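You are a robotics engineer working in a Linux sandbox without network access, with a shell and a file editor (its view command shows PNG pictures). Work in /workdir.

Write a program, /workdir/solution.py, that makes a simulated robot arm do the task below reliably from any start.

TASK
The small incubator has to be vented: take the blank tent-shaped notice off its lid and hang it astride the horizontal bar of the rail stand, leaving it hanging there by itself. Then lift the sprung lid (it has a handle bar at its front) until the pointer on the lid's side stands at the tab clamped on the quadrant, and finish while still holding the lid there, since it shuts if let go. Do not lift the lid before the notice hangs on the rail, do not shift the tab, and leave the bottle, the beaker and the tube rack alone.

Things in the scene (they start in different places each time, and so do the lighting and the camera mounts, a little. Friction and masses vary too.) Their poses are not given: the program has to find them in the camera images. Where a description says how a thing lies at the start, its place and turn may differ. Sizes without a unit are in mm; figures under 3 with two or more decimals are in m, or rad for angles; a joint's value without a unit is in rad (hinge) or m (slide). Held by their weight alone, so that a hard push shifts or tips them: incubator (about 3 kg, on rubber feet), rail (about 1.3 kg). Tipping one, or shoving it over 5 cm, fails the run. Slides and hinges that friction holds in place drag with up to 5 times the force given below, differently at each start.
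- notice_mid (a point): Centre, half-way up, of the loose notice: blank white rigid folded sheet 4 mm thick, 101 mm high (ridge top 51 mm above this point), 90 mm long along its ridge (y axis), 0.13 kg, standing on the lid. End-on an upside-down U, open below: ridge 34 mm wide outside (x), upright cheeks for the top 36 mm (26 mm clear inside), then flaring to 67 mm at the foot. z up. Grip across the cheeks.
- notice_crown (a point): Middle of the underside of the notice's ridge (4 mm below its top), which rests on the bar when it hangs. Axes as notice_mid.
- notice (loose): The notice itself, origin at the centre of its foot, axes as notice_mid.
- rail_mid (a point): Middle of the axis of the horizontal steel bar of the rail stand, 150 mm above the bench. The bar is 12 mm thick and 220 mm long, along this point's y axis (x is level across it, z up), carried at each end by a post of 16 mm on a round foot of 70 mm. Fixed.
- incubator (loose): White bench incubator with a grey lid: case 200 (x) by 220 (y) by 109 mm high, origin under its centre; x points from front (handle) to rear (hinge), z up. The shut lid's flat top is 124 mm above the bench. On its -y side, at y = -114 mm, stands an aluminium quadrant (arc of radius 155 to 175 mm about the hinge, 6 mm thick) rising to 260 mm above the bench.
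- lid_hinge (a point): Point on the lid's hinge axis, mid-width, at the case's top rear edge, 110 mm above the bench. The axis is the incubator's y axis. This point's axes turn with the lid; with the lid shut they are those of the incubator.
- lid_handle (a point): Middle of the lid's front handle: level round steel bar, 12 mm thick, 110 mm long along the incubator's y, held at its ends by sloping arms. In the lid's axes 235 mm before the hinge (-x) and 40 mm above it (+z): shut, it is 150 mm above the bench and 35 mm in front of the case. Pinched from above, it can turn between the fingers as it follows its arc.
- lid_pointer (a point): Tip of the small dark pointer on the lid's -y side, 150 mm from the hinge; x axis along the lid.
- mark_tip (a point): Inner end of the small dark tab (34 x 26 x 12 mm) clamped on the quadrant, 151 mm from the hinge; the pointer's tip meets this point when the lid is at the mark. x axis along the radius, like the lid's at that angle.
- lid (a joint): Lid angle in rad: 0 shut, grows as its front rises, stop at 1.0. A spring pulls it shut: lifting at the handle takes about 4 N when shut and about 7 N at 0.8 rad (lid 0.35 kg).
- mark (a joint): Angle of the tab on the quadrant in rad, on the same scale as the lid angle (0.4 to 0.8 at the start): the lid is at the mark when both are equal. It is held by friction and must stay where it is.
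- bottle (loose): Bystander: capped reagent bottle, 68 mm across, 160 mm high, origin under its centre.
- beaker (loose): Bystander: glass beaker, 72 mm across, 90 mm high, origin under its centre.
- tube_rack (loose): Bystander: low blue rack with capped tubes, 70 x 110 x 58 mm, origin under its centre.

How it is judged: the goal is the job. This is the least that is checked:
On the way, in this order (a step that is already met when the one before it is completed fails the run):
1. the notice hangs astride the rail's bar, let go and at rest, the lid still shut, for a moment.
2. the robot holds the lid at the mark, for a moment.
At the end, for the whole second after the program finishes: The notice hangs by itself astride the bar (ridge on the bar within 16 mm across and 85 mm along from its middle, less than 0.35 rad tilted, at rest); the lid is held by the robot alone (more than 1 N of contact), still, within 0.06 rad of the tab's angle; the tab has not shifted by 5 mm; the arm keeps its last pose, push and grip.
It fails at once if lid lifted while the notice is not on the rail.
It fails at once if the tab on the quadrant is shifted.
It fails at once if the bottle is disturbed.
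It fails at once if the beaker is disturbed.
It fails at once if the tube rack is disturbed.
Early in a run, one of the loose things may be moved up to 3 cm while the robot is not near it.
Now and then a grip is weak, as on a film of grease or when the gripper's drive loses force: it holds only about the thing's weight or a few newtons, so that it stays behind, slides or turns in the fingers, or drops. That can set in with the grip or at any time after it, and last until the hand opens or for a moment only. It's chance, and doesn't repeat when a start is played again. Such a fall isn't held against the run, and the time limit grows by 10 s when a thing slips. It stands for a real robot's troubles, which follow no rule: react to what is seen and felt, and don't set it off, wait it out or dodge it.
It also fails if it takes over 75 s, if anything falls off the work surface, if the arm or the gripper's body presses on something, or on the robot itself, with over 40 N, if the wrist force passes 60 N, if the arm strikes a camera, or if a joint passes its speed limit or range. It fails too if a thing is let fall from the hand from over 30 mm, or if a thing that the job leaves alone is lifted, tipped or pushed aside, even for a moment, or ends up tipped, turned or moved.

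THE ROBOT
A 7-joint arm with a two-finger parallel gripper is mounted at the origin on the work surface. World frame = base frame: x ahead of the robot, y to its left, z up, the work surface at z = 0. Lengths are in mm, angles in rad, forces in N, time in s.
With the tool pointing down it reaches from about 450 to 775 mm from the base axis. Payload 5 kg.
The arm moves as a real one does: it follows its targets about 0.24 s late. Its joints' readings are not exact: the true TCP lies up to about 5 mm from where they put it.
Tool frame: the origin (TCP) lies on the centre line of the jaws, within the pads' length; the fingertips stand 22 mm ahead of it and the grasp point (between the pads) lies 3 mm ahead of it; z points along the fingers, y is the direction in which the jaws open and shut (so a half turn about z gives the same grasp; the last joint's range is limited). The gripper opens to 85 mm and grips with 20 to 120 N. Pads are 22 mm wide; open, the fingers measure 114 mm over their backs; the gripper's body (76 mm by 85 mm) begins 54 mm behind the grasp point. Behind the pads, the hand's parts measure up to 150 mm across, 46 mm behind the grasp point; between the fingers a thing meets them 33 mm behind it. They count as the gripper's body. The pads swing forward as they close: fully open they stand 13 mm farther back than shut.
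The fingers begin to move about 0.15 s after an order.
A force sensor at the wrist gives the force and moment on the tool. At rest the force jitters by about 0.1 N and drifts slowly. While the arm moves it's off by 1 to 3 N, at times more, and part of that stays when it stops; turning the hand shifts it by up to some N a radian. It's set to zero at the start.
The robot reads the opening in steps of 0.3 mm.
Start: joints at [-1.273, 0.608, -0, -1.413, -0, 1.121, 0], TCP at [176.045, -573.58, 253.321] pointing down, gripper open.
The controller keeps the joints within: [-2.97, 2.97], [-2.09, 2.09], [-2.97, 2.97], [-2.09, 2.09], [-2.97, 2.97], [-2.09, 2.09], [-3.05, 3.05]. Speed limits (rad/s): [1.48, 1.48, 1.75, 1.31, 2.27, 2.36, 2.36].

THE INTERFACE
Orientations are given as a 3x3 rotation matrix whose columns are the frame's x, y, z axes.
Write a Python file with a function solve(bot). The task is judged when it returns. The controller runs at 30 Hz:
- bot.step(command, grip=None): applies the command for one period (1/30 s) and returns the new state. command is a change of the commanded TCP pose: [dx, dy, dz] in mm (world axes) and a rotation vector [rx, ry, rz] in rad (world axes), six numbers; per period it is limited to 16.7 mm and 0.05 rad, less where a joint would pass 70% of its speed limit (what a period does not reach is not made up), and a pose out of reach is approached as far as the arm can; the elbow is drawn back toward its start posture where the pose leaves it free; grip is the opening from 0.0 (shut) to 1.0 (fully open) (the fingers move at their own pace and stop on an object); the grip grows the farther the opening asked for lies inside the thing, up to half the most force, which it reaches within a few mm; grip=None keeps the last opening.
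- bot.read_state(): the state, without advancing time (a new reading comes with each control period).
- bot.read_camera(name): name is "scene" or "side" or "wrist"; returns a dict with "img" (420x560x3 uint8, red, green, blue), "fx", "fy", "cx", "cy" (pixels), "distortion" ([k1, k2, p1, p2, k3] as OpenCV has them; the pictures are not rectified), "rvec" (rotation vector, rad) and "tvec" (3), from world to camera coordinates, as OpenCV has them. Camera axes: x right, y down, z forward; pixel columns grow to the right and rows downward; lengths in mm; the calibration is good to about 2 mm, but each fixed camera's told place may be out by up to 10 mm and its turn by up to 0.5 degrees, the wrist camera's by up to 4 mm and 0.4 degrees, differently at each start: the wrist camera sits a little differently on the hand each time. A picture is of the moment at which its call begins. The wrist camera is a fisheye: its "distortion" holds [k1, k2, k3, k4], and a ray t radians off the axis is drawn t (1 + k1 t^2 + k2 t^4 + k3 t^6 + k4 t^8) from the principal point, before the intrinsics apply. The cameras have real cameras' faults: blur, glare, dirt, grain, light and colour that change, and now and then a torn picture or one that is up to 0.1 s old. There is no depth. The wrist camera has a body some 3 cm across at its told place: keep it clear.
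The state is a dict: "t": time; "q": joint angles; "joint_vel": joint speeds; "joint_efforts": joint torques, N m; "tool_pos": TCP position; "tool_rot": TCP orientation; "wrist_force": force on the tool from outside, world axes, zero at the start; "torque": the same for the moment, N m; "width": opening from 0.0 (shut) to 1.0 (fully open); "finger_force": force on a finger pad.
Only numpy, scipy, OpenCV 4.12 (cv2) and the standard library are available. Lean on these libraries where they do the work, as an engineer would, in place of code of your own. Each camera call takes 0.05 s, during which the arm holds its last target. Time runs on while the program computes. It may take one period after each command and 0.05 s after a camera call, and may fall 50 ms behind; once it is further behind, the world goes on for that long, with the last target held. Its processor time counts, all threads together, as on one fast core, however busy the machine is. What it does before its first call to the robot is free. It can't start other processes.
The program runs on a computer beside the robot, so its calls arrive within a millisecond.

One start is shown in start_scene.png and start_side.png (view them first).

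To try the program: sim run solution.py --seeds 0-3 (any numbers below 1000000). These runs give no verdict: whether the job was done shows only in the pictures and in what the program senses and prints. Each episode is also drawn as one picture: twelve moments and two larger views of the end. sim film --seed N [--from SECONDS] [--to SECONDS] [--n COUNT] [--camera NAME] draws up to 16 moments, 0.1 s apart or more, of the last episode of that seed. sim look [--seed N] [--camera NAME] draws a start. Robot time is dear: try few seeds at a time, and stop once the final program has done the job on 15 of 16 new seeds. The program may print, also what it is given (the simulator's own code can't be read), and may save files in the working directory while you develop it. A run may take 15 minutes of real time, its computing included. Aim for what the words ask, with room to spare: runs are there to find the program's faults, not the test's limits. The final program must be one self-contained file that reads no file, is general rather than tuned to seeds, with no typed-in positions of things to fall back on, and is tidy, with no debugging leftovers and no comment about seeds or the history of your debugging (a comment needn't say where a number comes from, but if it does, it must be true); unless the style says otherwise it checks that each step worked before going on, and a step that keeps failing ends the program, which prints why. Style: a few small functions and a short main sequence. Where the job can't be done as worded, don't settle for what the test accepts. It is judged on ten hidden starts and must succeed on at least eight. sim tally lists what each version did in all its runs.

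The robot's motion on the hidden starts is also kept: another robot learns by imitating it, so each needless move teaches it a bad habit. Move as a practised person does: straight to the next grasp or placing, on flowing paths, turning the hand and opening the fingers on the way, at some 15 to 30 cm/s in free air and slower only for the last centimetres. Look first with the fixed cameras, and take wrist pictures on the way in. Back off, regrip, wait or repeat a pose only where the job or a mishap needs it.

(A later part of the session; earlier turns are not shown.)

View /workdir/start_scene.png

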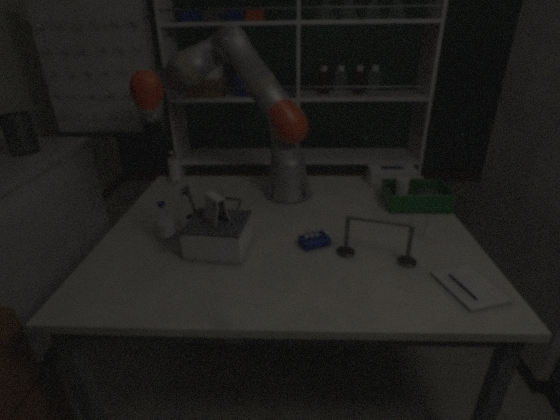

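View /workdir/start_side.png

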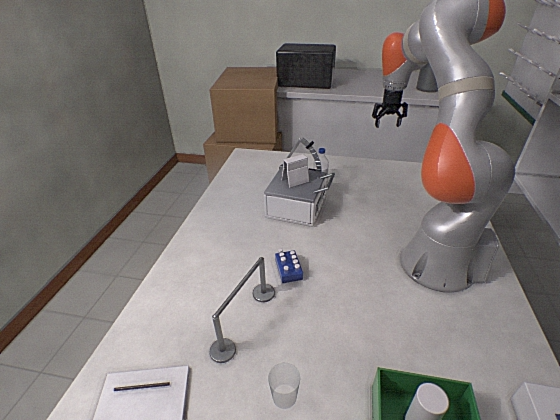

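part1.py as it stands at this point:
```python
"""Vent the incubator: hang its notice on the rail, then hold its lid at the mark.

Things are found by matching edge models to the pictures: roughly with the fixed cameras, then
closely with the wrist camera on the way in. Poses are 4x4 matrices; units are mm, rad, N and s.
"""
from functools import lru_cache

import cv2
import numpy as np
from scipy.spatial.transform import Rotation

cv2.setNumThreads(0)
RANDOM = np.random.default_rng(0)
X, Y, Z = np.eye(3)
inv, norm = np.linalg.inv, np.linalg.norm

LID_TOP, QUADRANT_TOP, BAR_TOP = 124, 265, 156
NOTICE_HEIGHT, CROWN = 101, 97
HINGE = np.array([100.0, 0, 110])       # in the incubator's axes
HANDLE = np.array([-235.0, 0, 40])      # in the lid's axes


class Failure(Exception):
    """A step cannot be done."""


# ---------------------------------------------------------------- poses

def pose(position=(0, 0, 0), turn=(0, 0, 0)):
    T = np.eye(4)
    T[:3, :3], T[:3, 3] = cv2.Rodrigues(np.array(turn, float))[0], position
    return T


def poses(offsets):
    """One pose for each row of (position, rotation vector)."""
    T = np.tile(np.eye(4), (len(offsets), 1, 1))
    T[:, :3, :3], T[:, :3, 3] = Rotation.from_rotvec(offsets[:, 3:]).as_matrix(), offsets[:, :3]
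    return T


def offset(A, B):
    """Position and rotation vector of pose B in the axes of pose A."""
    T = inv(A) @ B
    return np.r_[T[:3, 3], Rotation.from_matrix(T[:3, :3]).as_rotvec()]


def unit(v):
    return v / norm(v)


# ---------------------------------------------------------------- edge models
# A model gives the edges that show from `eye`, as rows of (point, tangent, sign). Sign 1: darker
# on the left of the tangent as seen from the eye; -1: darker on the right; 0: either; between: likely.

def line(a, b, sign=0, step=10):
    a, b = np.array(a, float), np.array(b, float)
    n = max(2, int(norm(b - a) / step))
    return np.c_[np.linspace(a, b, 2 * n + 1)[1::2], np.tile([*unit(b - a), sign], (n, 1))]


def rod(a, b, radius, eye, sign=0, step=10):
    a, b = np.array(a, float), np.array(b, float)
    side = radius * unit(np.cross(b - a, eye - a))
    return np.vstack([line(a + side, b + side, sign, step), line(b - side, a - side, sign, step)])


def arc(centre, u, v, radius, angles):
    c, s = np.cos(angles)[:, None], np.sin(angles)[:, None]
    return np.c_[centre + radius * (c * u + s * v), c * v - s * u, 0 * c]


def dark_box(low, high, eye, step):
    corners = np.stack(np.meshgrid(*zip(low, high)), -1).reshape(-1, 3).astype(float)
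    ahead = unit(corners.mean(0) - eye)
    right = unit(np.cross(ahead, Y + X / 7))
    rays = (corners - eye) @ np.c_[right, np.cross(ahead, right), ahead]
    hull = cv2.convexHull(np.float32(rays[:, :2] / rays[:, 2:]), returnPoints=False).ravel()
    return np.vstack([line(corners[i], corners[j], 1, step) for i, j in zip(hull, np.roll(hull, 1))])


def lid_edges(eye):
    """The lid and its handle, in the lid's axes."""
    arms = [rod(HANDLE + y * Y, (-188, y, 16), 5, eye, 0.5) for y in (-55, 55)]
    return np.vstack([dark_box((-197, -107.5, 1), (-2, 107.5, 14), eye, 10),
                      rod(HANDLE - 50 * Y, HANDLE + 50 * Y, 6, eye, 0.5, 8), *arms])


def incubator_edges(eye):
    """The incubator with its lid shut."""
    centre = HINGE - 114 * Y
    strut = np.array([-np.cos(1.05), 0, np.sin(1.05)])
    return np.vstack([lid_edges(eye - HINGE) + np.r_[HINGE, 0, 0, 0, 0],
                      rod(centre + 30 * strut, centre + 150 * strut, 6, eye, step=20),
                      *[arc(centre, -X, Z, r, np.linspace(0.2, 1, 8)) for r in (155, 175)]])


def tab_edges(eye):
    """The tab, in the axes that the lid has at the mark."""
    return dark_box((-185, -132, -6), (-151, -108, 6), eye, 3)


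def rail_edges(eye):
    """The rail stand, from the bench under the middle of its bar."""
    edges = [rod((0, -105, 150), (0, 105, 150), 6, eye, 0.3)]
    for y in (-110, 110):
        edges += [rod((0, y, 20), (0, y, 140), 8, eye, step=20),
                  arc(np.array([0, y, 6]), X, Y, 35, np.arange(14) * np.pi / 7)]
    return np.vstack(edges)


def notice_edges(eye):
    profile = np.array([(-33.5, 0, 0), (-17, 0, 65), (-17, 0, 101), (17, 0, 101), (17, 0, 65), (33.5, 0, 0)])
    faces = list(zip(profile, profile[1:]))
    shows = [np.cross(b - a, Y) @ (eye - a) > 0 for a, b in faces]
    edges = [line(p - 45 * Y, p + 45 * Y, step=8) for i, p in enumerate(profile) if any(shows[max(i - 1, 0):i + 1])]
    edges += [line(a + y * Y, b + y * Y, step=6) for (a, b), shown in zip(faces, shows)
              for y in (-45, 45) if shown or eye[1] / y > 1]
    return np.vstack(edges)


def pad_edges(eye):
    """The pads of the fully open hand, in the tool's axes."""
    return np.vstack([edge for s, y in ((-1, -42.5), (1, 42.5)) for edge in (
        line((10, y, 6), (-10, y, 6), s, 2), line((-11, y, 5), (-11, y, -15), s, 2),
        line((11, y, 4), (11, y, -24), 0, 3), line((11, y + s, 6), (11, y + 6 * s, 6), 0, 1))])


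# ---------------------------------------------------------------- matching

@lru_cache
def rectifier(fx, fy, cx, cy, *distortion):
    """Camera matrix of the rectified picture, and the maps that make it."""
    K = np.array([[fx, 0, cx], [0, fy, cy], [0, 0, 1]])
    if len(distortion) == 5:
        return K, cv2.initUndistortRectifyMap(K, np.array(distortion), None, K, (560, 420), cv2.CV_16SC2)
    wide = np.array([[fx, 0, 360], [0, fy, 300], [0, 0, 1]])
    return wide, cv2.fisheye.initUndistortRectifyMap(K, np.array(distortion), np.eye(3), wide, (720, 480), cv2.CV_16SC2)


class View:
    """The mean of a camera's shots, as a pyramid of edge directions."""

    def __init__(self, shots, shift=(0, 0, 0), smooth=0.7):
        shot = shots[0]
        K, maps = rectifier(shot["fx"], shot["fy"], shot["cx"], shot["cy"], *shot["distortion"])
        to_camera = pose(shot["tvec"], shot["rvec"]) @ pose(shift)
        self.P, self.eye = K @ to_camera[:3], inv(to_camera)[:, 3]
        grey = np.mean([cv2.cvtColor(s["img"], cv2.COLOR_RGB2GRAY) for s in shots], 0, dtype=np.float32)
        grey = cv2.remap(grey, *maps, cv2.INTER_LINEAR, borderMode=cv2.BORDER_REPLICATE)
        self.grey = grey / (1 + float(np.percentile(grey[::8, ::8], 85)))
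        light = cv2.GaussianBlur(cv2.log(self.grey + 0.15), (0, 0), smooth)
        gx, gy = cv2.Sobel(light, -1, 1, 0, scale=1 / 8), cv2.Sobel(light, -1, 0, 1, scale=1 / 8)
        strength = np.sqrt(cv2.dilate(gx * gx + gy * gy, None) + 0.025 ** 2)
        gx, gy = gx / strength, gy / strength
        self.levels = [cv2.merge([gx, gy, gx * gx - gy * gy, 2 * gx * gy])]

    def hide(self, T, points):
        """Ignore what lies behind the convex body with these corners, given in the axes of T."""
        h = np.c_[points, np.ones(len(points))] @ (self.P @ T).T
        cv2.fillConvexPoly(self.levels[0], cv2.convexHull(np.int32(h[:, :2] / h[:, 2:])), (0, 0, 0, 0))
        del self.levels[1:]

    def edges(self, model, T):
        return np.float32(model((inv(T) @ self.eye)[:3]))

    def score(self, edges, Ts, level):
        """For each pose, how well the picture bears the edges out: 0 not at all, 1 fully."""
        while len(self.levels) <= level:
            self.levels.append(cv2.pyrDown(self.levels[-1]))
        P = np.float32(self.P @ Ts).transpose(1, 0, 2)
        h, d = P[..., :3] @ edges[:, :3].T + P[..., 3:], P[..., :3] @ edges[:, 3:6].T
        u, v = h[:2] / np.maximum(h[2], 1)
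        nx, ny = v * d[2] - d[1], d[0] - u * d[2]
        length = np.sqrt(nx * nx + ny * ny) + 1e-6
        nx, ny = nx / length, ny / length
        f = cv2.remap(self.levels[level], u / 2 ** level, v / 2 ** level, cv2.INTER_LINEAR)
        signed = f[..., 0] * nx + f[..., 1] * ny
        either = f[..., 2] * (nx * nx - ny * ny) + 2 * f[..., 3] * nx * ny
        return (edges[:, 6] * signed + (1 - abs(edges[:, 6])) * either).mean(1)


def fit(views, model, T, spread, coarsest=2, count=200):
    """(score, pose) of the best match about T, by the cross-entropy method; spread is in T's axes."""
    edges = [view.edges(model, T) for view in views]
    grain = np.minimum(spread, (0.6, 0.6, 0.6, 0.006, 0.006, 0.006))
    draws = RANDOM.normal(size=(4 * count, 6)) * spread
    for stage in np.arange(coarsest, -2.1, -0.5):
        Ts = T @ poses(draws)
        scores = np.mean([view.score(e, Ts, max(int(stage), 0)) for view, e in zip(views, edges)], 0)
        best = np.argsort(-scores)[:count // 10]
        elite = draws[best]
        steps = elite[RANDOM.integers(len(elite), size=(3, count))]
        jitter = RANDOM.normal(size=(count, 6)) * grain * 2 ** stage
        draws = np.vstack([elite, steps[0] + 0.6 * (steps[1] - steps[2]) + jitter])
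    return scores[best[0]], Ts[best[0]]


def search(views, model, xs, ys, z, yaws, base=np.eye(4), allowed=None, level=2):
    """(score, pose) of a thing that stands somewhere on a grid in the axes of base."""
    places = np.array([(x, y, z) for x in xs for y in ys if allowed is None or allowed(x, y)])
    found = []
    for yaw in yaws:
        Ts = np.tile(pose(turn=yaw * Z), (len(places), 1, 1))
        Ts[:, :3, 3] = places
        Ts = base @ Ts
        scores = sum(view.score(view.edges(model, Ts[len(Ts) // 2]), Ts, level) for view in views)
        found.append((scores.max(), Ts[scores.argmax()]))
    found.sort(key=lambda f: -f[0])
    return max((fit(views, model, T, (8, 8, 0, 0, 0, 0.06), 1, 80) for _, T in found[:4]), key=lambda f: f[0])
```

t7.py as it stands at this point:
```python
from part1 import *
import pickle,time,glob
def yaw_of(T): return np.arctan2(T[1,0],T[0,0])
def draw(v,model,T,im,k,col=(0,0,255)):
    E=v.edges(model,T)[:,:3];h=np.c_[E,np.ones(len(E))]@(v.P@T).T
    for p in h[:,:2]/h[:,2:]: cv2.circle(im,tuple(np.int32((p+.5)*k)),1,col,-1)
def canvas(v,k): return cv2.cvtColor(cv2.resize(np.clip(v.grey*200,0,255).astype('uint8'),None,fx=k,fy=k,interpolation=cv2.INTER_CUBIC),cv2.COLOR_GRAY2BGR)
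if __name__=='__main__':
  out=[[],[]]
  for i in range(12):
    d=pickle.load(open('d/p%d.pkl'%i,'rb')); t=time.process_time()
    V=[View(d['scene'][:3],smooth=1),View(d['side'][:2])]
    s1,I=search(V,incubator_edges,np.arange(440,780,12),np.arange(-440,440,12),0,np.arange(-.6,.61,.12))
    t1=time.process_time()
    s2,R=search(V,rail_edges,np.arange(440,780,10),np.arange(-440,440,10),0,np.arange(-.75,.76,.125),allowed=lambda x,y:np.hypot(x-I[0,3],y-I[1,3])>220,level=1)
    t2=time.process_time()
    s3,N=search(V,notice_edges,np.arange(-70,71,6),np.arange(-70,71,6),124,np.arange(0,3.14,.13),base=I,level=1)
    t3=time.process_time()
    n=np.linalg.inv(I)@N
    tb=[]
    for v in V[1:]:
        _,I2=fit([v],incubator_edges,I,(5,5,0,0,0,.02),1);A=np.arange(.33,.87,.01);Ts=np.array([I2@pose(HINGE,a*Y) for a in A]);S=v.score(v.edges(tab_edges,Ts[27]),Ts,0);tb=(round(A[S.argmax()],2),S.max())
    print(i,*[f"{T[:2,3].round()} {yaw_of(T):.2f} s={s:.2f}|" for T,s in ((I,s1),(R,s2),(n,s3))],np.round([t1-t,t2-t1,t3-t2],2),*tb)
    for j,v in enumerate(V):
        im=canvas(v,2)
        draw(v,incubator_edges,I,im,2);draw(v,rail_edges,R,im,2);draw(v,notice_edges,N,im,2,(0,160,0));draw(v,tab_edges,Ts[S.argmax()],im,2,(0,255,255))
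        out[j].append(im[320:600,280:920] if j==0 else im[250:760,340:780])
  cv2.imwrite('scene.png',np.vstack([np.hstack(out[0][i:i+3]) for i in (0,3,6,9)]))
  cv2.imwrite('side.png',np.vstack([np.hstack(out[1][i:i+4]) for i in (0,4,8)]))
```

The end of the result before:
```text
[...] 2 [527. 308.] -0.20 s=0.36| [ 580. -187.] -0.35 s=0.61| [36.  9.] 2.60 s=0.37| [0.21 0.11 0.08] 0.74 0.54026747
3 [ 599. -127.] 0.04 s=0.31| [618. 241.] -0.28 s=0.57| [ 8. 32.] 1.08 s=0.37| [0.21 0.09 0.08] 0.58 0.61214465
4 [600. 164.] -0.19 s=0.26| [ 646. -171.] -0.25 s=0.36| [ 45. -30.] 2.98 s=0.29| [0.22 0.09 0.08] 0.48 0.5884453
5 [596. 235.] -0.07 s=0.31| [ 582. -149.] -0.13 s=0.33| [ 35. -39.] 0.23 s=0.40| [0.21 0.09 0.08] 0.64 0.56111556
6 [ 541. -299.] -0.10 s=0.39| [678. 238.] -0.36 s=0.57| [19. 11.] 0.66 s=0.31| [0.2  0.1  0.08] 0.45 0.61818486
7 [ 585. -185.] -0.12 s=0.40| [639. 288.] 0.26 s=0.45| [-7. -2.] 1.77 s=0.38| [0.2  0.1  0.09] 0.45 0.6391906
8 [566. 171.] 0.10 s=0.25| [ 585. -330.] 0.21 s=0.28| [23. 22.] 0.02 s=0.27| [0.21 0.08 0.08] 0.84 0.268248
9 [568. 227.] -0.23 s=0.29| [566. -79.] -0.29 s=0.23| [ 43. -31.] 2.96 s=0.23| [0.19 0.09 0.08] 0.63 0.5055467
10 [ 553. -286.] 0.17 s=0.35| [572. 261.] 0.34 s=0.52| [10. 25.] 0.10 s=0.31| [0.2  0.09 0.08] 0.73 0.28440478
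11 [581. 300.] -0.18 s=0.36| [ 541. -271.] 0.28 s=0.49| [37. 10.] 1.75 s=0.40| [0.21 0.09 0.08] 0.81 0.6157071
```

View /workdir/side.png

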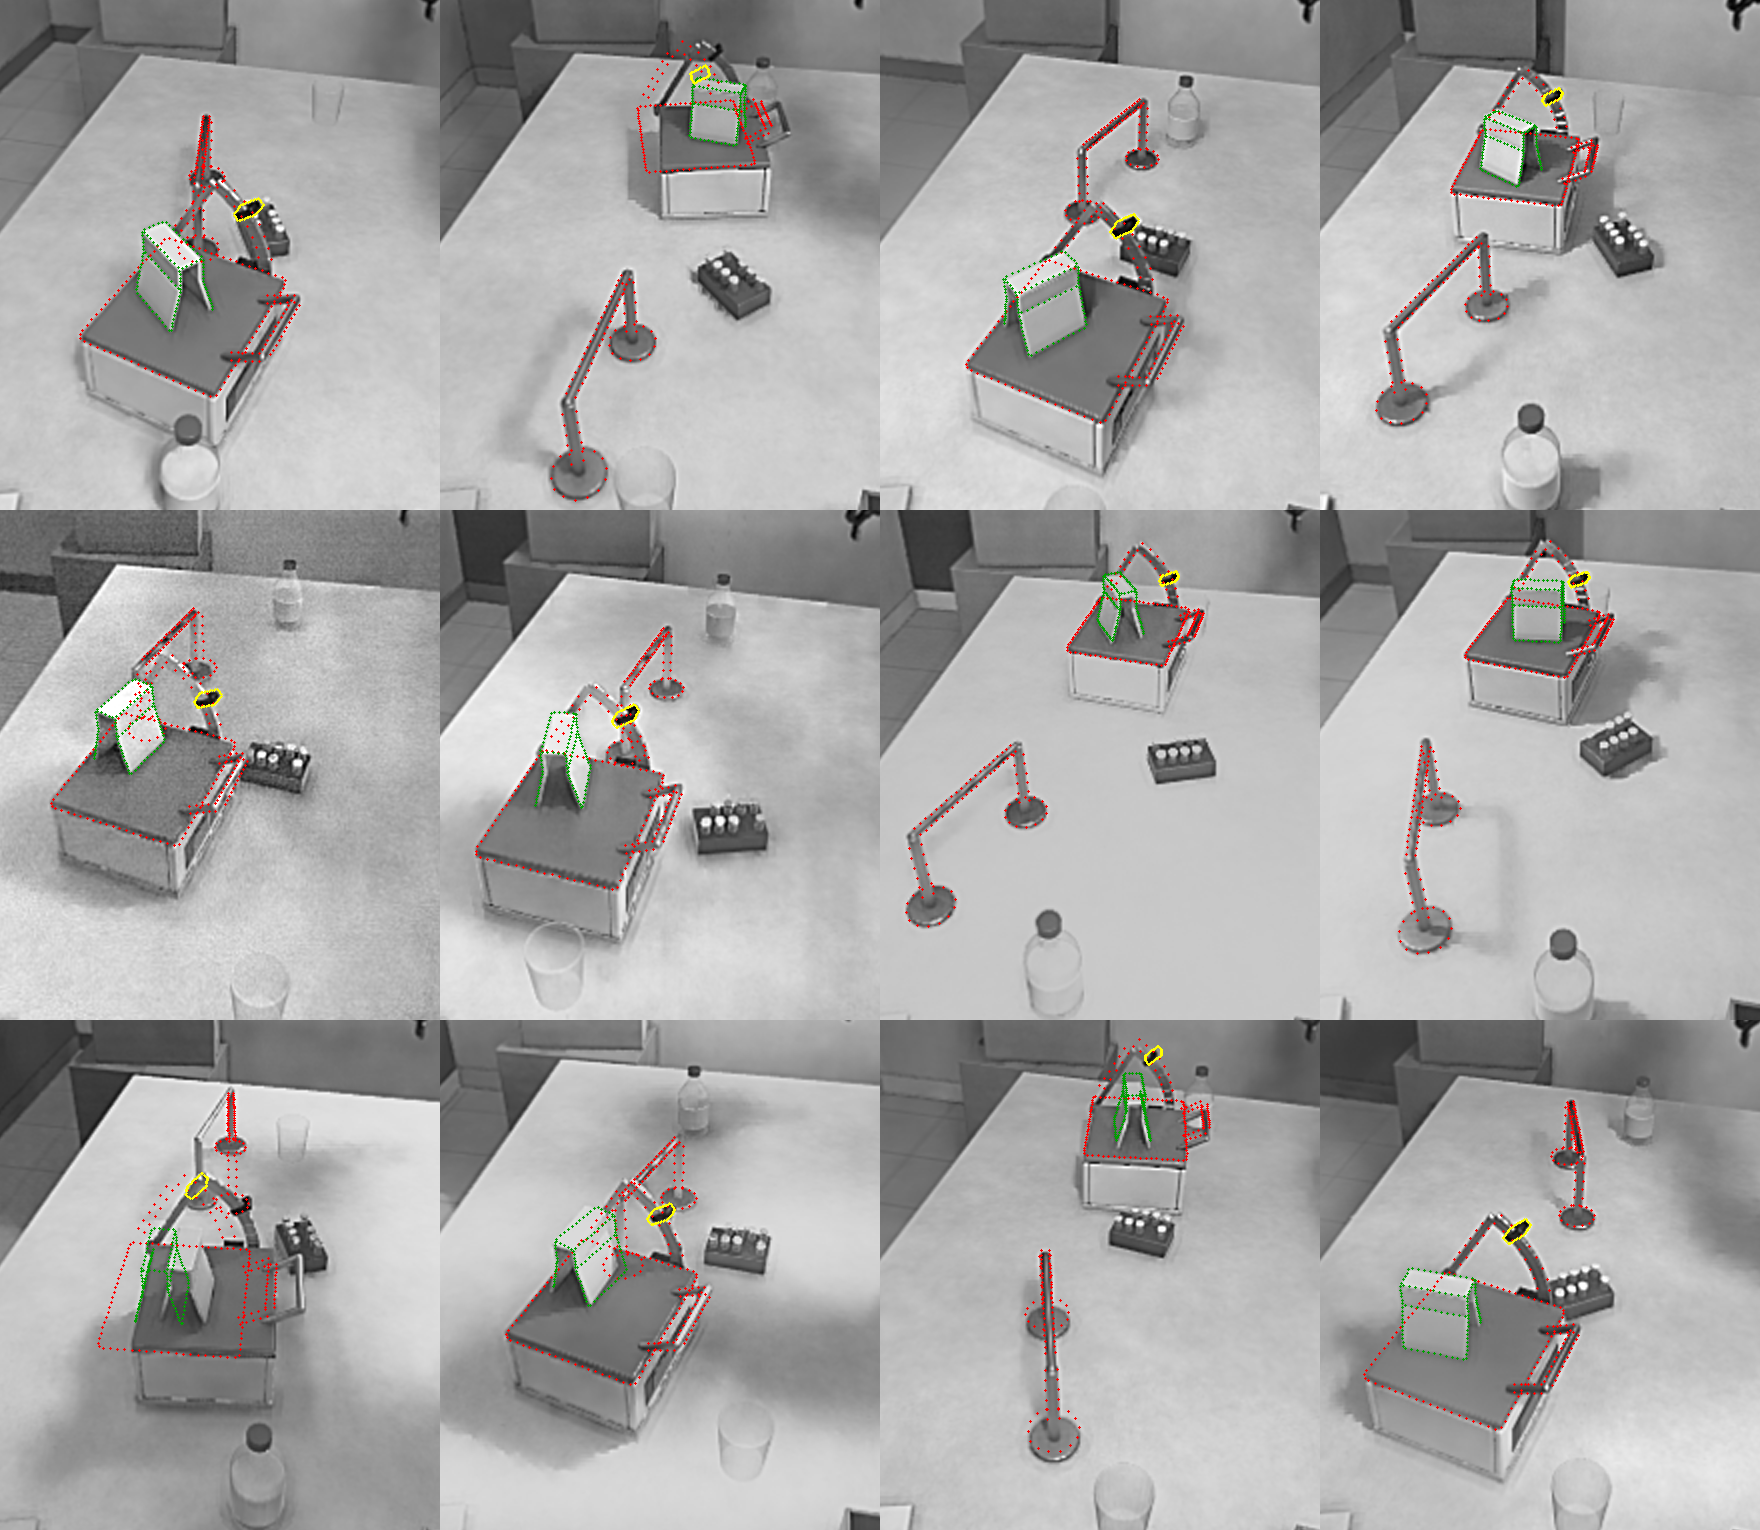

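```bash
cd /workdir; python3 - <<'E'
s=open('part1.py').read()
s=s.replace('''    def __init__(self, shots, shift=(0, 0, 0), smooth=0.7):''','''    def __init__(self, shots, shift=np.zeros(3), smooth=0.7):''')
s=s.replace('''    def hide(self''','''    def shift(self, error):
        """Correct the camera's place, given that it shows things displaced by `error`."""
        self.P, self.eye = self.P @ pose(error), pose(-error) @ self.eye

    def hide(self''')
s+='''

def align(views, T):
    """Make the fixed views agree on the incubator near T. Returns its pose and each view's error."""
    seen = [max((fit([view], incubator_edges, T, (s, s, 0, 0, 0, s / 200), 2, 100) for s in (8, 20)),
                key=lambda f: f[0])[1] for view in views]
    tops = [S[:3, 3] + LID_TOP * Z for S in seen]
    rays = [unit(top - view.eye[:3]) for top, view in zip(tops, views)]
    across = [(np.eye(3) - np.outer(ray, ray))[:, :2] for ray in rays]
    place = np.linalg.lstsq(np.vstack(across), np.concatenate([a @ S[:2, 3] for a, S in zip(across, seen)]))[0]
    T = seen[-1].copy()
    T[:2, 3] = place
    errors = [(S - T)[:3, 3] for S in seen]
    for view, error in zip(views, errors):
        view.shift(error)
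    return T, errors
'''
open('part1.py','w').write(s)
s=open('t7.py').read()
s=s.replace("    t1=time","    I,er=align(V,I);s1,I=fit(V,incubator_edges,I,(2,2,0,0,0,.03),0,80);print(np.round(er).tolist(),end=' ')\n    t1=time").replace("780,12),np.arange(-440,440,12),0,np.arange(-.6,.61,.12)","780,15),np.arange(-440,440,15),0,np.arange(-.6,.61,.15)")
open('t7.py','w').write(s)
E
OMP_NUM_THREADS=1 python3 t7.py
```

View /workdir/scene.png

```text
[[-16.0, 1.0, 0.0], [4.0, 1.0, 0.0]] 0 [522. 263.] -0.24 s=0.39| [594. -94.] 0.18 s=0.53| [20.  2.] 1.11 s=0.41| [0.2  0.16 0.08] 0.68 0.5092493
[[23.0, 1.0, 0.0], [-6.0, 8.0, 0.0]] 1 [ 491. -203.] 0.23 s=0.47| [554. 335.] -0.07 s=0.51| [-12.   7.] 1.24 s=0.43| [0.17 0.14 0.08] 0.83 0.547415
[[-3.0, -2.0, 0.0], [1.0, 3.0, 0.0]] 2 [527. 305.] -0.20 s=0.38| [ 580. -186.] -0.35 s=0.63| [36. 10.] 2.64 s=0.38| [0.16 0.14 0.08] 0.74 0.54317653
[[9.0, -1.0, 0.0], [-4.0, 7.0, 0.0]] 3 [ 602. -137.] 0.04 s=0.38| [620. 239.] -0.28 s=0.62| [ 7. 44.] 1.07 s=0.34| [0.12 0.09 0.08] 0.58 0.611691
[[-11.0, -2.0, 0.0], [2.0, 4.0, 0.0]] 4 [599. 161.] -0.21 s=0.36| [ 649. -169.] -0.24 s=0.39| [ 44. -33.] 2.98 s=0.39| [0.12 0.08 0.08] 0.48 0.5888771
[[114.0, -11.0, 0.0], [-41.0, 7.0, 0.0]] 5 [637. 229.] -0.07 s=0.37| [ 482. -136.] -0.15 s=0.21| [ 35. -39.] 0.24 s=0.24| [0.12 0.08 0.08] 0.64 0.5538604
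[[-4.0, -4.0, 0.0], [-2.0, 13.0, 0.0]] 6 [ 542. -309.] -0.10 s=0.49| [679. 227.] -0.36 s=0.55| [13. 21.] 0.64 s=0.44| [0.12 0.09 0.08] 0.45 0.6234712
[[-13.0, -2.0, 0.0], [3.0, 0.0, 0.0]] 7 [ 583. -184.] -0.13 s=0.51| [637. 291.] 0.26 s=0.56| [-9. -3.] 1.77 s=0.40| [0.12 0.1  0.08] 0.45 0.64371634
[[29.0, 0.0, 0.0], [-6.0, -4.0, 0.0]] 8 [530. 170.] 0.15 s=0.40| [ 624. -315.] -0.11 s=0.36| [30. 19.] 3.04 s=0.35| [0.13 0.1  0.08] 0.56 0.54780805
[[-14.0, -1.0, 0.0], [3.0, 4.0, 0.0]] 9 [566. 224.] -0.24 s=0.42| [566. -82.] -0.32 s=0.26| [ 49. -27.] 0.01 s=0.36| [0.12 0.09 0.08] 0.63 0.50679684
[[2.0, -7.0, 0.0], [-5.0, 26.0, 0.0]] 10 [ 552. -279.] 0.16 s=0.44| [567. 267.] 0.34 s=0.51| [ 8. 26.] 0.17 s=0.36| [0.13 0.1  0.08] 0.81 0.5763384
[[10.0, -2.0, 0.0], [-3.0, 1.0, 0.0]] 11 [583. 299.] -0.17 s=0.44| [ 542. -266.] 0.28 s=0.59| [37. 10.] 1.75 s=0.44| [0.13 0.1  0.09] 0.81 0.6168526
```

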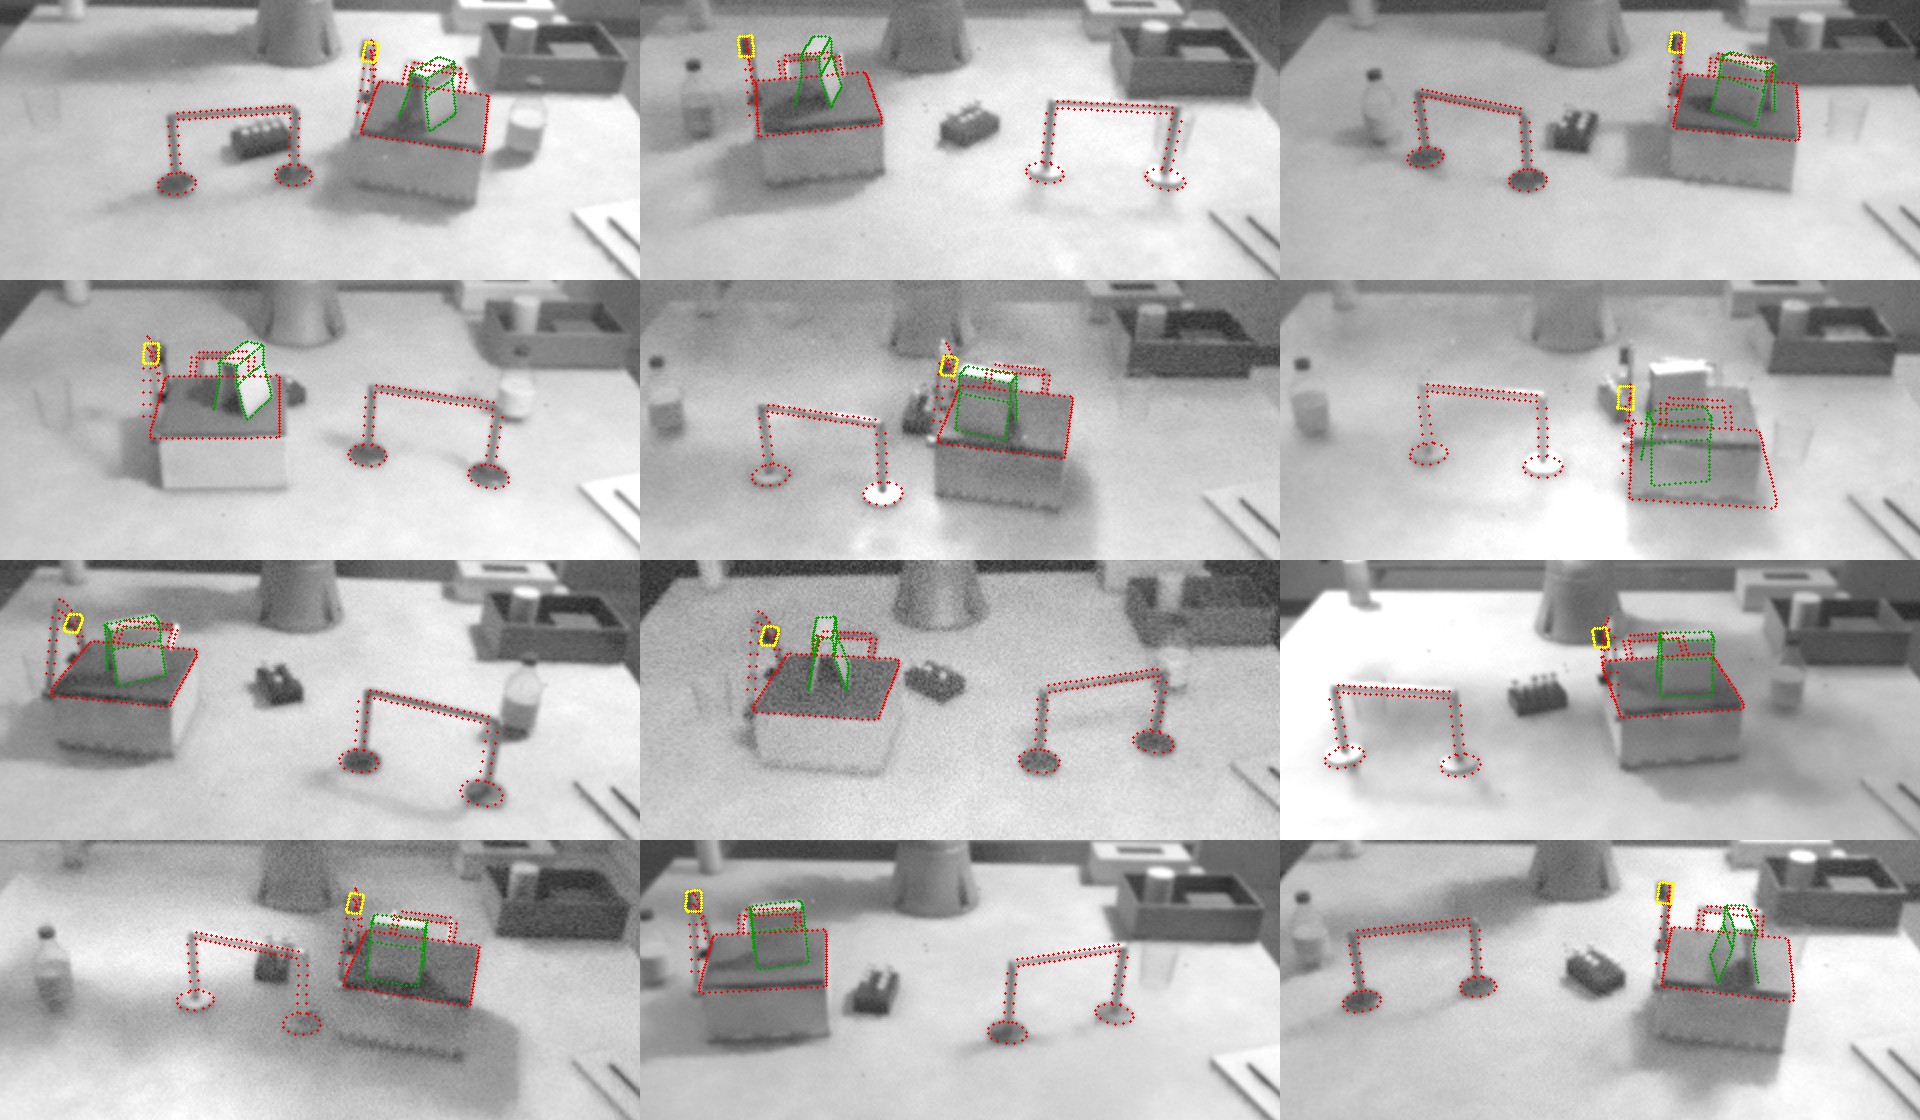

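```bash
cd /workdir; python3 - <<'E'
s=open('part1.py').read()
s=s.replace('''def tab_edges''','''def case_edges(eye):
    """The incubator with the sides of its case, for a view from afar."""
    feet = np.array([(-100, -110, 2), (100, -110, 2), (100, 110, 2), (-100, 110, 2)])
    sides = [(a, b) for a, b in zip(feet, np.roll(feet, -1, 0)) if np.cross(b - a, Z) @ (eye - a) > 0]
    return np.vstack([incubator_edges(eye), *[line(a, b, step=16) for a, b in sides],
                      *[line(p, p + 100 * Z, step=20) for side in sides for p in side]])


def tab_edges''')
s=s.replace('''        Ts = T @ poses(draws)
''','''        draws = np.clip(draws, -3 * spread, 3 * spread)
        Ts = T @ poses(draws)
''').replace('''    grain = np.minimum(''','''    spread = np.array(spread, float)
    grain = np.minimum(''')
s=s.replace('''    seen = [max((fit([view], incubator_edges, T, (s, s, 0, 0, 0, s / 200), 2, 100) for s in (8, 20)),
                key=lambda f: f[0])[1] for view in views]
''','''    side = fit(views[1:], case_edges, T, (16, 16, 0, 0, 0, 0.08))[1]
    seen = [fit(views[:1], case_edges, side, (16, 13, 0, 0, 0, 0.01), 1)[1], side]
''').replace("T = seen[-1].copy()","T = side.copy()")
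open('part1.py','w').write(s)
s=open('t7.py').read().replace("search(V,incubator_edges","search(V,case_edges")
open('t7.py','w').write(s)
E
OMP_NUM_THREADS=1 python3 t7.py
cat > part2.py <<'E'


class Thing:
    """A thing's pose, kept as the median of its last three sightings in the wrist camera."""

    def __init__(self, model, T, wide, close):
        self.model, self.pose, self.spreads = model, T, (wide, close)
        self.sightings = []

    def track(self, view, least=0.22):
        fits = [fit([view], self.model, self.pose, spread, coarsest, 150)
                for spread, coarsest in zip(self.spreads, (3, 1))]
        score, T = max(fits, key=lambda f: f[0])
        if score > least:
            self.sightings.append(T)
            recent = [offset(T, S) for S in self.sightings[-3:]]
            self.pose = T @ poses(np.median(recent, 0)[None])[0] if len(recent) == 3 else T
        return score > least


# ---------------------------------------------------------------- the robot

PERIOD = 1 / 30
OPENING = 85
FINGERS = 22        # from the TCP to the fingertips


def elbow_angle(T):
    """Bend of the elbow at tool pose T (upper arm 420, forearm 400, wrist to TCP 277)."""
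    reach = norm(T[:3, 3] - 277 * T[:3, 2] - 360 * Z)
    return np.arccos(np.clip((reach ** 2 - 420 ** 2 - 400 ** 2) / (2 * 420 * 400), -1, 1))


def capped(v, most):
    return v * min(1, most / (norm(v) + 1e-9))


class Robot:
    def __init__(self, bot):
        self.bot, self.state = bot, bot.read_state()
        self.target = self.hand
        self.velocity, self.spin = np.zeros(3), np.zeros(3)
        self.grip, self.last_look = 1.0, -1.0
        self.mount_error = np.zeros(3)

    @property
    def hand(self):
        T = pose(self.state["tool_pos"])
        T[:3, :3] = self.state["tool_rot"]
        return T

    @property
    def gap(self):
        return self.state["width"] * OPENING

    @property
    def force(self):
        return np.array(self.state["wrist_force"])

    def step(self, move=np.zeros(3), turn=np.zeros(3)):
        self.state = self.bot.step(np.r_[move, turn], self.grip)
        self.target = self.moved(move, turn)
        self.velocity, self.spin = move / PERIOD, turn / PERIOD

    def moved(self, move, turn):
        T = pose(self.target[:3, 3] + move, turn)
        T[:3, :3] = T[:3, :3] @ self.target[:3, :3]
        return T

    def hold(self, seconds):
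        for _ in range(round(seconds / PERIOD)):
            self.step()

    def glide(self, goal, speed=270, within=0.5, watch=None, plumb=1):
        """Head for goal(), swinging about the base, and return still moving when `within` it.

        Climbs come early; `plumb` above 1 lines up early for a descent. watch() runs each period
        and stops the move by returning True, upon which False is returned.
        """
        while not (watch and watch()):
            (x, y, z), G = self.target[:3, 3], goal()
            radius = np.hypot(x, y)
            out = np.array([x, y, 0]) / radius
            swing = np.arctan2(G[1, 3], G[0, 3]) - np.arctan2(y, x)
            level, rise = (norm(G[:2, 3]) - radius) * out + radius * swing * np.cross(Z, out), G[2, 3] - z
            turn = Rotation.from_matrix(G[:3, :3] @ self.target[:3, :3].T).as_rotvec()
            way, angle = norm(level + rise * Z), norm(turn)
            if way < within and angle < within / 250:
                return True
            heading = (capped(level, 60) if rise > 0 else plumb * level) + rise * Z
            time_left = max(way / speed, np.sqrt(way / 1000), angle / 1.1, np.sqrt(angle / 5), 2 * PERIOD)
            wanted = heading / (norm(heading) + 1e-9) * way / time_left
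            move = (self.velocity + capped(wanted - self.velocity, 1000 * PERIOD)) * PERIOD
            turn = (self.spin + capped(capped(1.3 * turn / time_left, 1.15) - self.spin, 6 * PERIOD)) * PERIOD
            bend = abs(elbow_angle(self.moved(move, turn)) - elbow_angle(self.target))
            share = min(1, 0.75 * PERIOD / (bend + 1e-9))
            self.step(share * move, share * turn)
            if self.state["t"] > 120:
                raise Failure("out of time")
        return False

    def set_gap(self, gap):
        self.grip = gap / OPENING

    def calibrate_camera(self):
        """Find how the wrist camera sits on the hand from where it sees the open fingers."""
        hand, view = self.hand, View([self.bot.read_camera("wrist")])
        score, T = fit([view], pad_edges, hand, (2.2, 2.2, 2.2, 0, 0, 0), 1)
        if score > 0.4:
            self.mount_error = offset(hand, T)[:3]

    def look(self):
        """A wrist view, with the hand blanked out."""
        self.last_look, hand, half = self.state["t"], self.hand, self.gap / 2
        view = View([self.bot.read_camera("wrist")])
        view.shift(hand[:3, :3] @ self.mount_error)
        tip = 21 - 13 * (self.gap / OPENING) ** 2
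        for s in (-1, 1):
            view.hide(hand, [(x, s * y, z) for x in (-13, 13) for y in (half - 1, half + 12) for z in (tip, tip - 40)])
            view.hide(hand, [(x, s * y, z) for x in (-20, 20) for y, z in (
                (half, tip - 38), (half + 25, tip - 38), (75, -55), (60, -85), (0, -85), (0, -45))])
        return view

    def glance(self, every=0.25):
        """A wrist view if the last one is old enough, else None."""
        return self.look() if self.state["t"] - self.last_look >= every else None

    def fixed_views(self):
        return [View([self.bot.read_camera("scene") for _ in range(3)], smooth=1.0),
                View([self.bot.read_camera("side") for _ in range(2)])]


def from_above(T):
    """The hand pointing down at T, its jaws along T's x axis and its camera on T's -y side."""
    return T @ pose(turn=np.pi * unit(X - Y))


def at_height(T, z):
    return pose((z - T[2, 3]) * Z) @ T


def handy_way_round(T, near):
    """T, or T turned by half about its z axis: the one for which the wrist turns less from `near`."""
    def cost(S):
        x_axis = from_above(S)[:3, 0]
        from_outward = np.arccos(np.clip(x_axis[:2] @ unit(S[:2, 3]) / norm(x_axis[:2]), -1, 1))
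        return -x_axis @ near[:3, 0] + 10 * (from_outward > 2.6)
    return min(T, T @ pose(turn=np.pi * Z), key=cost)


# ---------------------------------------------------------------- the scene

class Scene:
    """What the fixed cameras show at the start, kept up to date by the wrist camera."""

    def __init__(self, robot):
        views = robot.fixed_views()
        xs, ys = np.arange(420, 780, 5), np.arange(-460, 460, 5)
        score, box = search(views, case_edges, xs[::3], ys[::3], 0, np.arange(-0.6, 0.61, 0.15))
        if score < 0.12:
            raise Failure("the incubator is not to be seen")
        box, self.view_errors = align(views, box)
        score, rail = search(views, rail_edges, xs[::2], ys[::2], 0, np.arange(-0.75, 0.76, 0.125),
                             allowed=lambda x, y: norm(box[:2, 3] - (x, y)) > 220, level=1)
        if score < 0.12:
            raise Failure("the rail is not to be seen")
        on_lid = np.arange(-78, 79, 6)
        score, notice = search(views, notice_edges, on_lid, on_lid, LID_TOP, np.arange(0, np.pi, 0.13), box, level=1)
        if score < 0.12:
            raise Failure("the notice is not to be seen")
        self.incubator = Thing(incubator_edges, box, (16, 16, 3, 0, 0, 0.06), (3, 3, 2, 0, 0, 0.015))
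        self.notice = Thing(notice_edges, notice, (16, 16, 3, 0, 0, 0.12), (3, 3, 2, 0, 0, 0.04))
        self.rail = Thing(rail_edges, rail, (9, 9, 0, 0, 0, 0.04), (2, 2, 0, 0, 0, 0.012))
        self.marks = []
        self.read_mark(views[1])

    def lid(self, angle):
        return self.incubator.pose @ pose(HINGE, angle * Y)

    def best_angle(self, view, model, angles, level=0):
        """(score, angle) of the best match for something that turns about the hinge."""
        Ts = self.lid(0) @ poses(np.outer(angles, [0, 0, 0, 0, 1, 0]))
        scores = view.score(view.edges(model, self.lid(np.mean(angles))), Ts, level)
        return scores.max(), angles[scores.argmax()]

    def read_mark(self, view):
        rough = self.best_angle(view, tab_edges, np.arange(0.3, 0.9, 0.01), 1)[1]
        score, angle = self.best_angle(view, tab_edges, rough + np.arange(-0.06, 0.06, 0.003))
        if score > 0.3:
            self.marks.append(angle)

    def skyline(self, a, b, radius):
        """Height of the tallest thing that a body of this radius passes over between poses a and b."""
        ya, yb = ((inv(self.incubator.pose) @ T)[1, 3] for T in (a, b))
        return QUADRANT_TOP if min(ya, yb) - radius < -108 and max(ya, yb) + radius > -132 else BAR_TOP


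def distance(A, B):
    """Between two poses, seen from above."""
    return norm(A[:2, 3] - B[:2, 3])


# ---------------------------------------------------------------- the notice

GRIP_HEIGHT = 88    # of the TCP above the notice's foot


def grasp_notice(robot, scene):
    notice = scene.notice
    notice.pose, notice.sightings = handy_way_round(notice.pose, robot.target), []

    def grasp():
        return from_above(notice.pose @ pose(GRIP_HEIGHT * Z))

    def watch():
        if distance(robot.hand, notice.pose) < 260 and robot.hand[2, 3] > grasp()[2, 3] + 35:
            if view := robot.glance():
                notice.track(view)
                if scene.incubator.track(view):
                    scene.read_mark(view)

    robot.set_gap(66)
    robot.glide(lambda: at_height(grasp(), QUADRANT_TOP + FINGERS + 28), within=35, watch=watch)
    robot.glide(grasp, 150, within=25, watch=watch, plumb=4)
    robot.glide(grasp, 80, plumb=4)
    robot.hold(0.1)
    return abs(close_fingers(robot) - 34) < 5


def close_fingers(robot):
    """Close until the fingers stop; returns their gap."""
    robot.set_gap(0)
    robot.hold(0.25)
    gaps = []
    while len(gaps) < 45 and (len(gaps) < 4 or gaps[-4] - gaps[-1] > 0.4):
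        robot.step()
        gaps.append(robot.gap)
    return robot.gap


def hang_notice(robot, scene):
    rail = scene.rail
    rail.pose = at_height(rail.pose, scene.incubator.pose[2, 3])
    held = inv(from_above(pose(GRIP_HEIGHT * Z)))
    sights = []

    def hung(above=0):
        return rail.pose @ pose((BAR_TOP - CROWN + above) * Z) @ inv(held)

    def cruise():
        return at_height(hung(), scene.skyline(robot.target, hung(), 62) + GRIP_HEIGHT + 32)

    def watch():
        nonlocal held
        if view := robot.glance():
            hand = robot.hand
            score, T = fit([view], notice_edges, hand @ held, (1, 4, 5, 0.06, 0, 0))
            print(f"held {robot.state['t']:.2f} {score:.2f}", offset(hand @ held, T).round(2), round(robot.gap, 1), round(robot.state["finger_force"]))
            view.hide(hand @ held, [(x * s, y, z) for x, z in ((36, 0), (19, 103)) for s in (-1, 1) for y in (-48, 48)])
            if distance(hand, rail.pose) < 250:
                rail.track(view, 0.12)
        return robot.gap < 25

    start = at_height(robot.target, cruise()[2, 3] + 15)
    if not (robot.glide(lambda: start, 220, 35, watch)
            and robot.glide(cruise, within=25, watch=watch)
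            and robot.glide(lambda: hung(5), 130, 25, watch, plumb=4)
            and robot.glide(lambda: hung(5), 70, 2, plumb=4)):
        return False
    robot.hold(0.2)
    rest = robot.force
    touched = not robot.glide(lambda: hung(-8), 12, watch=lambda: robot.force[2] - rest[2] > 2.5)
    print("touch", touched, offset(hung(), robot.hand).round(1), robot.force - rest)
    here = robot.hand
    robot.glide(lambda: here, 60)
    robot.set_gap(60)
    robot.hold(0.45)
    up = pose(75 * Z) @ robot.target
    robot.glide(lambda: up, 200, 30)
    view = robot.look()
    expected = hung() @ held
    score, T = fit([view], notice_edges, expected, (4, 6, 3, 0, 0.08, 0.03))
    print("hangs", score, offset(expected, T).round(2))
    return score > 0.15


# ---------------------------------------------------------------- the lid

def open_lid(robot, scene):
    incubator = scene.incubator
    lean = np.clip((460 - norm((scene.lid(0) @ pose(HANDLE))[:2, 3])) / 277, 0, 0.3)

    def on_handle(angle):
        T = incubator.pose.copy()
        T[:3, 3] = (scene.lid(angle) @ pose(HANDLE))[:3, 3]
        return from_above(T @ pose(turn=lean * Y) @ pose(-3 * Z))

    def cruise():
        return at_height(on_handle(0), max(scene.skyline(robot.target, on_handle(0), 50) + FINGERS + 22, 235))

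    def watch():
        if distance(robot.hand, on_handle(0)) < 200 and (view := robot.glance()):
            if incubator.track(view):
                scene.read_mark(view)

    robot.set_gap(38)
    robot.glide(cruise, within=30, watch=watch)
    robot.glide(lambda: on_handle(0), 150, 30, watch, plumb=4)
    robot.glide(lambda: on_handle(0), 80, plumb=4)
    robot.hold(0.1)
    print("handle gap", close_fingers(robot), robot.force, np.round(scene.marks, 3))
    mark = np.median(scene.marks[-5:])
    n = round((0.6 + mark / 0.45) / PERIOD)
    for s in np.linspace(0, 1, n + 1)[1:]:
        G = on_handle(mark * (1 - np.cos(np.pi * s)) / 2)
        robot.step(G[:3, 3] - robot.target[:3, 3])
    robot.hold(0.5)
    view = robot.look()
    print("lid", scene.best_angle(view, lid_edges, mark + np.arange(-0.1, 0.1, 0.002)), mark)
    scene.read_mark(view)
    print(scene.marks[-1])


def solve(bot):
    robot = Robot(bot)
    robot.calibrate_camera()
    scene = Scene(robot)
    if grasp_notice(robot, scene) and hang_notice(robot, scene):
        open_lid(robot, scene)
E
cat > harness.py <<'E'

import pickle as _pk, os as _os
_solve=solve
class _Bot:
    def __init__(s,b): s.b=b; s.log=[]; s.pics=[]; s.st=None
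    def read_state(s): s.st=s.b.read_state(); return s.st
    def step(s,c,grip=None):
        s.st=s.b.step(c,grip); s.log.append((s.st,np.array(c),grip)); return s.st
    def read_camera(s,n):
        c=s.b.read_camera(n); s.pics.append((n,s.st,c)); return c
_fits=[]; _fit=fit; _B=None
def fit(views,model,T,*a,**k):
    r=_fit(views,model,T,*a,**k); _fits.append((len(_B.pics)-1,model.__name__,r[0],r[1],views[0].P.copy(),views[0].eye.copy())); return r
def solve(bot):
    global _B
    np.set_printoptions(precision=2,suppress=True,linewidth=160)
    _B=b=_Bot(bot)
    try: _solve(b)
    finally:
        for _ in range(15): b.step(np.zeros(6))
        for n in ('side','wrist'): b.read_camera(n)
        for _ in range(12): b.step(np.zeros(6))
        key='%d'%(abs(b.pics[1][2]['tvec'][0]*1000)%100000)
        print('log',key)
        _pk.dump(dict(log=b.log,pics=b.pics,fits=_fits),open('d/r%s.pkl'%key,'wb'))
E
cat part1.py part2.py harness.py > dev.py; sim run dev.py --seeds 2-3
```

```text
[[-17.0, 1.0, 0.0], [4.0, 1.0, 0.0]] 0 [522. 263.] -0.24 s=0.39| [594. -94.] 0.18 s=0.54| [20.  2.] 1.11 s=0.42| [0.24 0.15 0.08] 0.68 0.50988215
[[24.0, 1.0, 0.0], [-7.0, 11.0, 0.0]] 1 [ 492. -203.] 0.22 s=0.48| [555. 333.] -0.07 s=0.48| [-11.   8.] 1.25 s=0.41| [0.18 0.15 0.08] 0.83 0.54752916
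[[-4.0, -2.0, 0.0], [1.0, 5.0, 0.0]] 2 [527. 305.] -0.20 s=0.38| [ 580. -186.] -0.35 s=0.63| [36. 10.] 2.64 s=0.37| [0.18 0.11 0.08] 0.74 0.54040205
[[11.0, 1.0, 0.0], [-3.0, 1.0, 0.0]] 3 [ 601. -128.] 0.04 s=0.37| [620. 240.] -0.28 s=0.61| [ 8. 32.] 1.09 s=0.40| [0.18 0.09 0.09] 0.58 0.60819656
[[-10.0, -3.0, 0.0], [2.0, 6.0, 0.0]] 4 [600. 160.] -0.21 s=0.35| [ 650. -168.] -0.24 s=0.42| [ 44. -33.] -0.16 s=0.41| [0.18 0.09 0.08] 0.48 0.5905261
[[6.0, -3.0, 0.0], [-2.0, 5.0, 0.0]] 5 [598. 231.] -0.07 s=0.35| [ 585. -146.] -0.14 s=0.38| [ 33. -35.] 0.23 s=0.40| [0.18 0.09 0.08] 0.64 0.55251324
[[-4.0, -5.0, 0.0], [-2.0, 16.0, 0.0]] 6 [ 543. -310.] -0.10 s=0.48| [679. 223.] -0.36 s=0.50| [12. 23.] 0.63 s=0.43| [0.19 0.1  0.08] 0.45 0.6216235
[[-12.0, -2.0, 0.0], [3.0, -0.0, 0.0]] 7 [ 583. -183.] -0.13 s=0.51| [637. 292.] 0.26 s=0.58| [-9. -3.] 1.76 s=0.40| [0.19 0.09 0.08] 0.45 0.64210093
[[29.0, 1.0, 0.0], [-6.0, -6.0, 0.0]] 8 [530. 171.] 0.15 s=0.40| [ 624. -316.] -0.11 s=0.36| [30. 18.] 3.04 s=0.38| [0.17 0.09 0.08] 0.56 0.5473111
[[-12.0, -1.0, 0.0], [3.0, 4.0, 0.0]] 9 [566. 224.] -0.25 s=0.42| [566. -81.] -0.31 s=0.27| [ 50. -27.] 0.02 s=0.35| [0.17 0.09 0.08] 0.63 0.50494325
[[3.0, -7.0, 0.0], [-6.0, 28.0, 0.0]] 10 [ 552. -280.] 0.15 s=0.44| [567. 267.] 0.34 s=0.51| [ 8. 27.] 0.17 s=0.37| [0.18 0.1  0.08] 0.8 0.57682186
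[[11.0, -2.0, 0.0], [-3.0, 2.0, 0.0]] 11 [583. 299.] -0.17 s=0.44| [ 542. -266.] 0.28 s=0.59| [37.  9.] 1.74 s=0.45| [0.18 0.1  0.08] 0.81 0.6169528
seed 2: ran (23.69 s, 0.53 s of it while the program computed)
  peaks (forces smoothed over 0.04 s; joint_speed as a share of its limit): {'wrist_N': 36.57, 'joint_speed': 0.29}
  printed:
    held 6.91 0.27 [-0.46  0.59  1.25  0.02  0.   -0.  ] 33.3 60
    held 7.16 0.27 [-0.47  0.78  1.62  0.02  0.    0.  ] 33.3 60
    held 7.41 0.27 [-0.59  0.15  1.75  0.02 -0.   -0.  ] 33.3 60
    held 7.66 0.27 [-0.62  0.    2.14  0.02  0.   -0.  ] 33.3 60
    held 7.91 0.28 [-0.58 -0.06  2.42  0.02  0.    0.  ] 33.3 60
    held 8.16 0.27 [-0.59 -0.04  2.51  0.02  0.    0.  ] 33.3 60
    held 8.41 0.25 [-0.49 -0.16  2.68  0.02  0.   -0.  ] 33.3 60
    held 8.66 0.26 [ -2.36   2.21 -15.     0.    -0.    -0.  ] 33.3 60
    held 8.91 0.22 [-0.35  0.03 -0.42  0.02  0.    0.  ] 33.3 60
    held 9.16 0.15 [-0.68  1.4   1.51  0.03  0.    0.  ] 33.3 60
    held 9.41 0.21 [-0.83  1.05 -1.75  0.02 -0.   -0.  ] 33.3 60
    held 9.66 0.20 [-0.8   0.62 -1.82  0.01  0.   -0.  ] 33.3 60
    held 9.91 0.21 [ -2.6    0.66 -15.    -0.03   0.    -0.  ] 33.3 60
    held 10.16 0.23 [-0.78  0.97 -1.    0.03  0.    0.  ] 33.3 60
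    held 10.41 0.22 [-0.81  0.49 -0.19  0.02  0.   -0.  ] 33.3 60
    held 10.66 0.21 [-0.68  1.44 -0.1   0.03 -0.   -0.  ] 33.3 60
    held 10.91 0.22 [-0.63  0.68  0.98  0.02  0.    0.  ] 33.3 60
    held 11.16 0.20 [  3.     2.02 -15.    -0.02   0.     0.  ] 33.3 60
    held 11.41 0.20 [-0.7   0.1   1.14  0.01 -0.   -0.  ] 33.3 60
    held 11.66 0.21 [-0.68  0.23  1.57  0.02 -0.    0.  ] 33.3 60
    held 11.91 0.22 [-0.67  0.34  0.89  0.02 -0.    0.  ] 33.3 60
    touch True [ 0.1  0.  -0.2 -0.   0.   0. ] [-3.1   1.88 17.22]
    hangs 0.2393679 [-0.52 -0.74  0.75  0.    0.01 -0.01]
    handle gap 10.311475409836065 [ 1.2  -0.72  3.11] [0.74 0.84 0.72 0.73 0.74 0.74 0.74 0.75]
    lid (np.float32(0.08862375), np.float64(0.7710000000000007)) 0.7430000000000005
    0.8060000000000005
    log 48318
seed 3: ran (19.26 s, 0.49 s of it while the program computed)
  peaks (forces smoothed over 0.04 s; joint_speed as a share of its limit): {'wrist_N': 26.52, 'joint_speed': 0.55}
  printed:
    held 5.38 0.19 [-0.23  0.02  2.83  0.01  0.    0.  ] 33.3 61
    held 5.62 0.21 [ -1.81   3.77 -13.15   0.01  -0.     0.  ] 33.3 60
    held 5.88 0.18 [-0.46  0.74  3.44  0.02 -0.   -0.  ] 33.3 60
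    held 6.12 0.18 [-0.52  1.54  2.03  0.02 -0.    0.  ] 33.3 60
    held 6.38 0.17 [-0.45  0.96  2.07  0.02 -0.   -0.  ] 33.3 60
    held 6.62 0.20 [-0.28  0.85  2.82  0.01 -0.   -0.  ] 33.3 60
    held 6.88 0.22 [-0.2   0.17  2.72  0.01 -0.   -0.  ] 33.3 60
    held 7.12 0.20 [-0.25  0.21  3.5   0.01 -0.    0.  ] 33.3 60
    held 7.38 0.23 [-0.24  0.97  3.39  0.02  0.    0.  ] 33.3 60
    held 7.62 0.22 [-0.2   0.52  3.91  0.02 -0.   -0.  ] 33.3 60
    held 7.88 0.21 [  3.     2.1  -12.84  -0.01  -0.    -0.  ] 33.3 60
    held 8.12 0.22 [-0.2   0.56  3.39  0.01  0.    0.  ] 33.3 60
    held 8.38 0.22 [-0.25  0.73  3.59  0.02  0.    0.  ] 33.3 60
    held 8.62 0.22 [-0.16  0.75  4.06  0.02  0.    0.  ] 33.3 60
    touch True [ 0.   0.   4.5 -0.   0.  -0. ] [-3.22 -1.26 11.72]
    hangs 0.26114368 [-0.27 -0.26 -0.66 -0.    0.   -0.01]
    handle gap 10.053688524590164 [1.44 0.1  2.6 ] [0.58 0.55 0.58 0.56 0.24 0.44 0.47 0.55 0.55 0.52 0.53]
    lid (np.float32(0.20358472), np.float64(0.4760000000000003)) 0.5260000000000002
    0.5260000000000002
    log 49413
seed 2 drawn, picture: /workdir/pics/film_16_2.png
seed 3 drawn, picture: /workdir/pics/film_16_3.png
2 run
```

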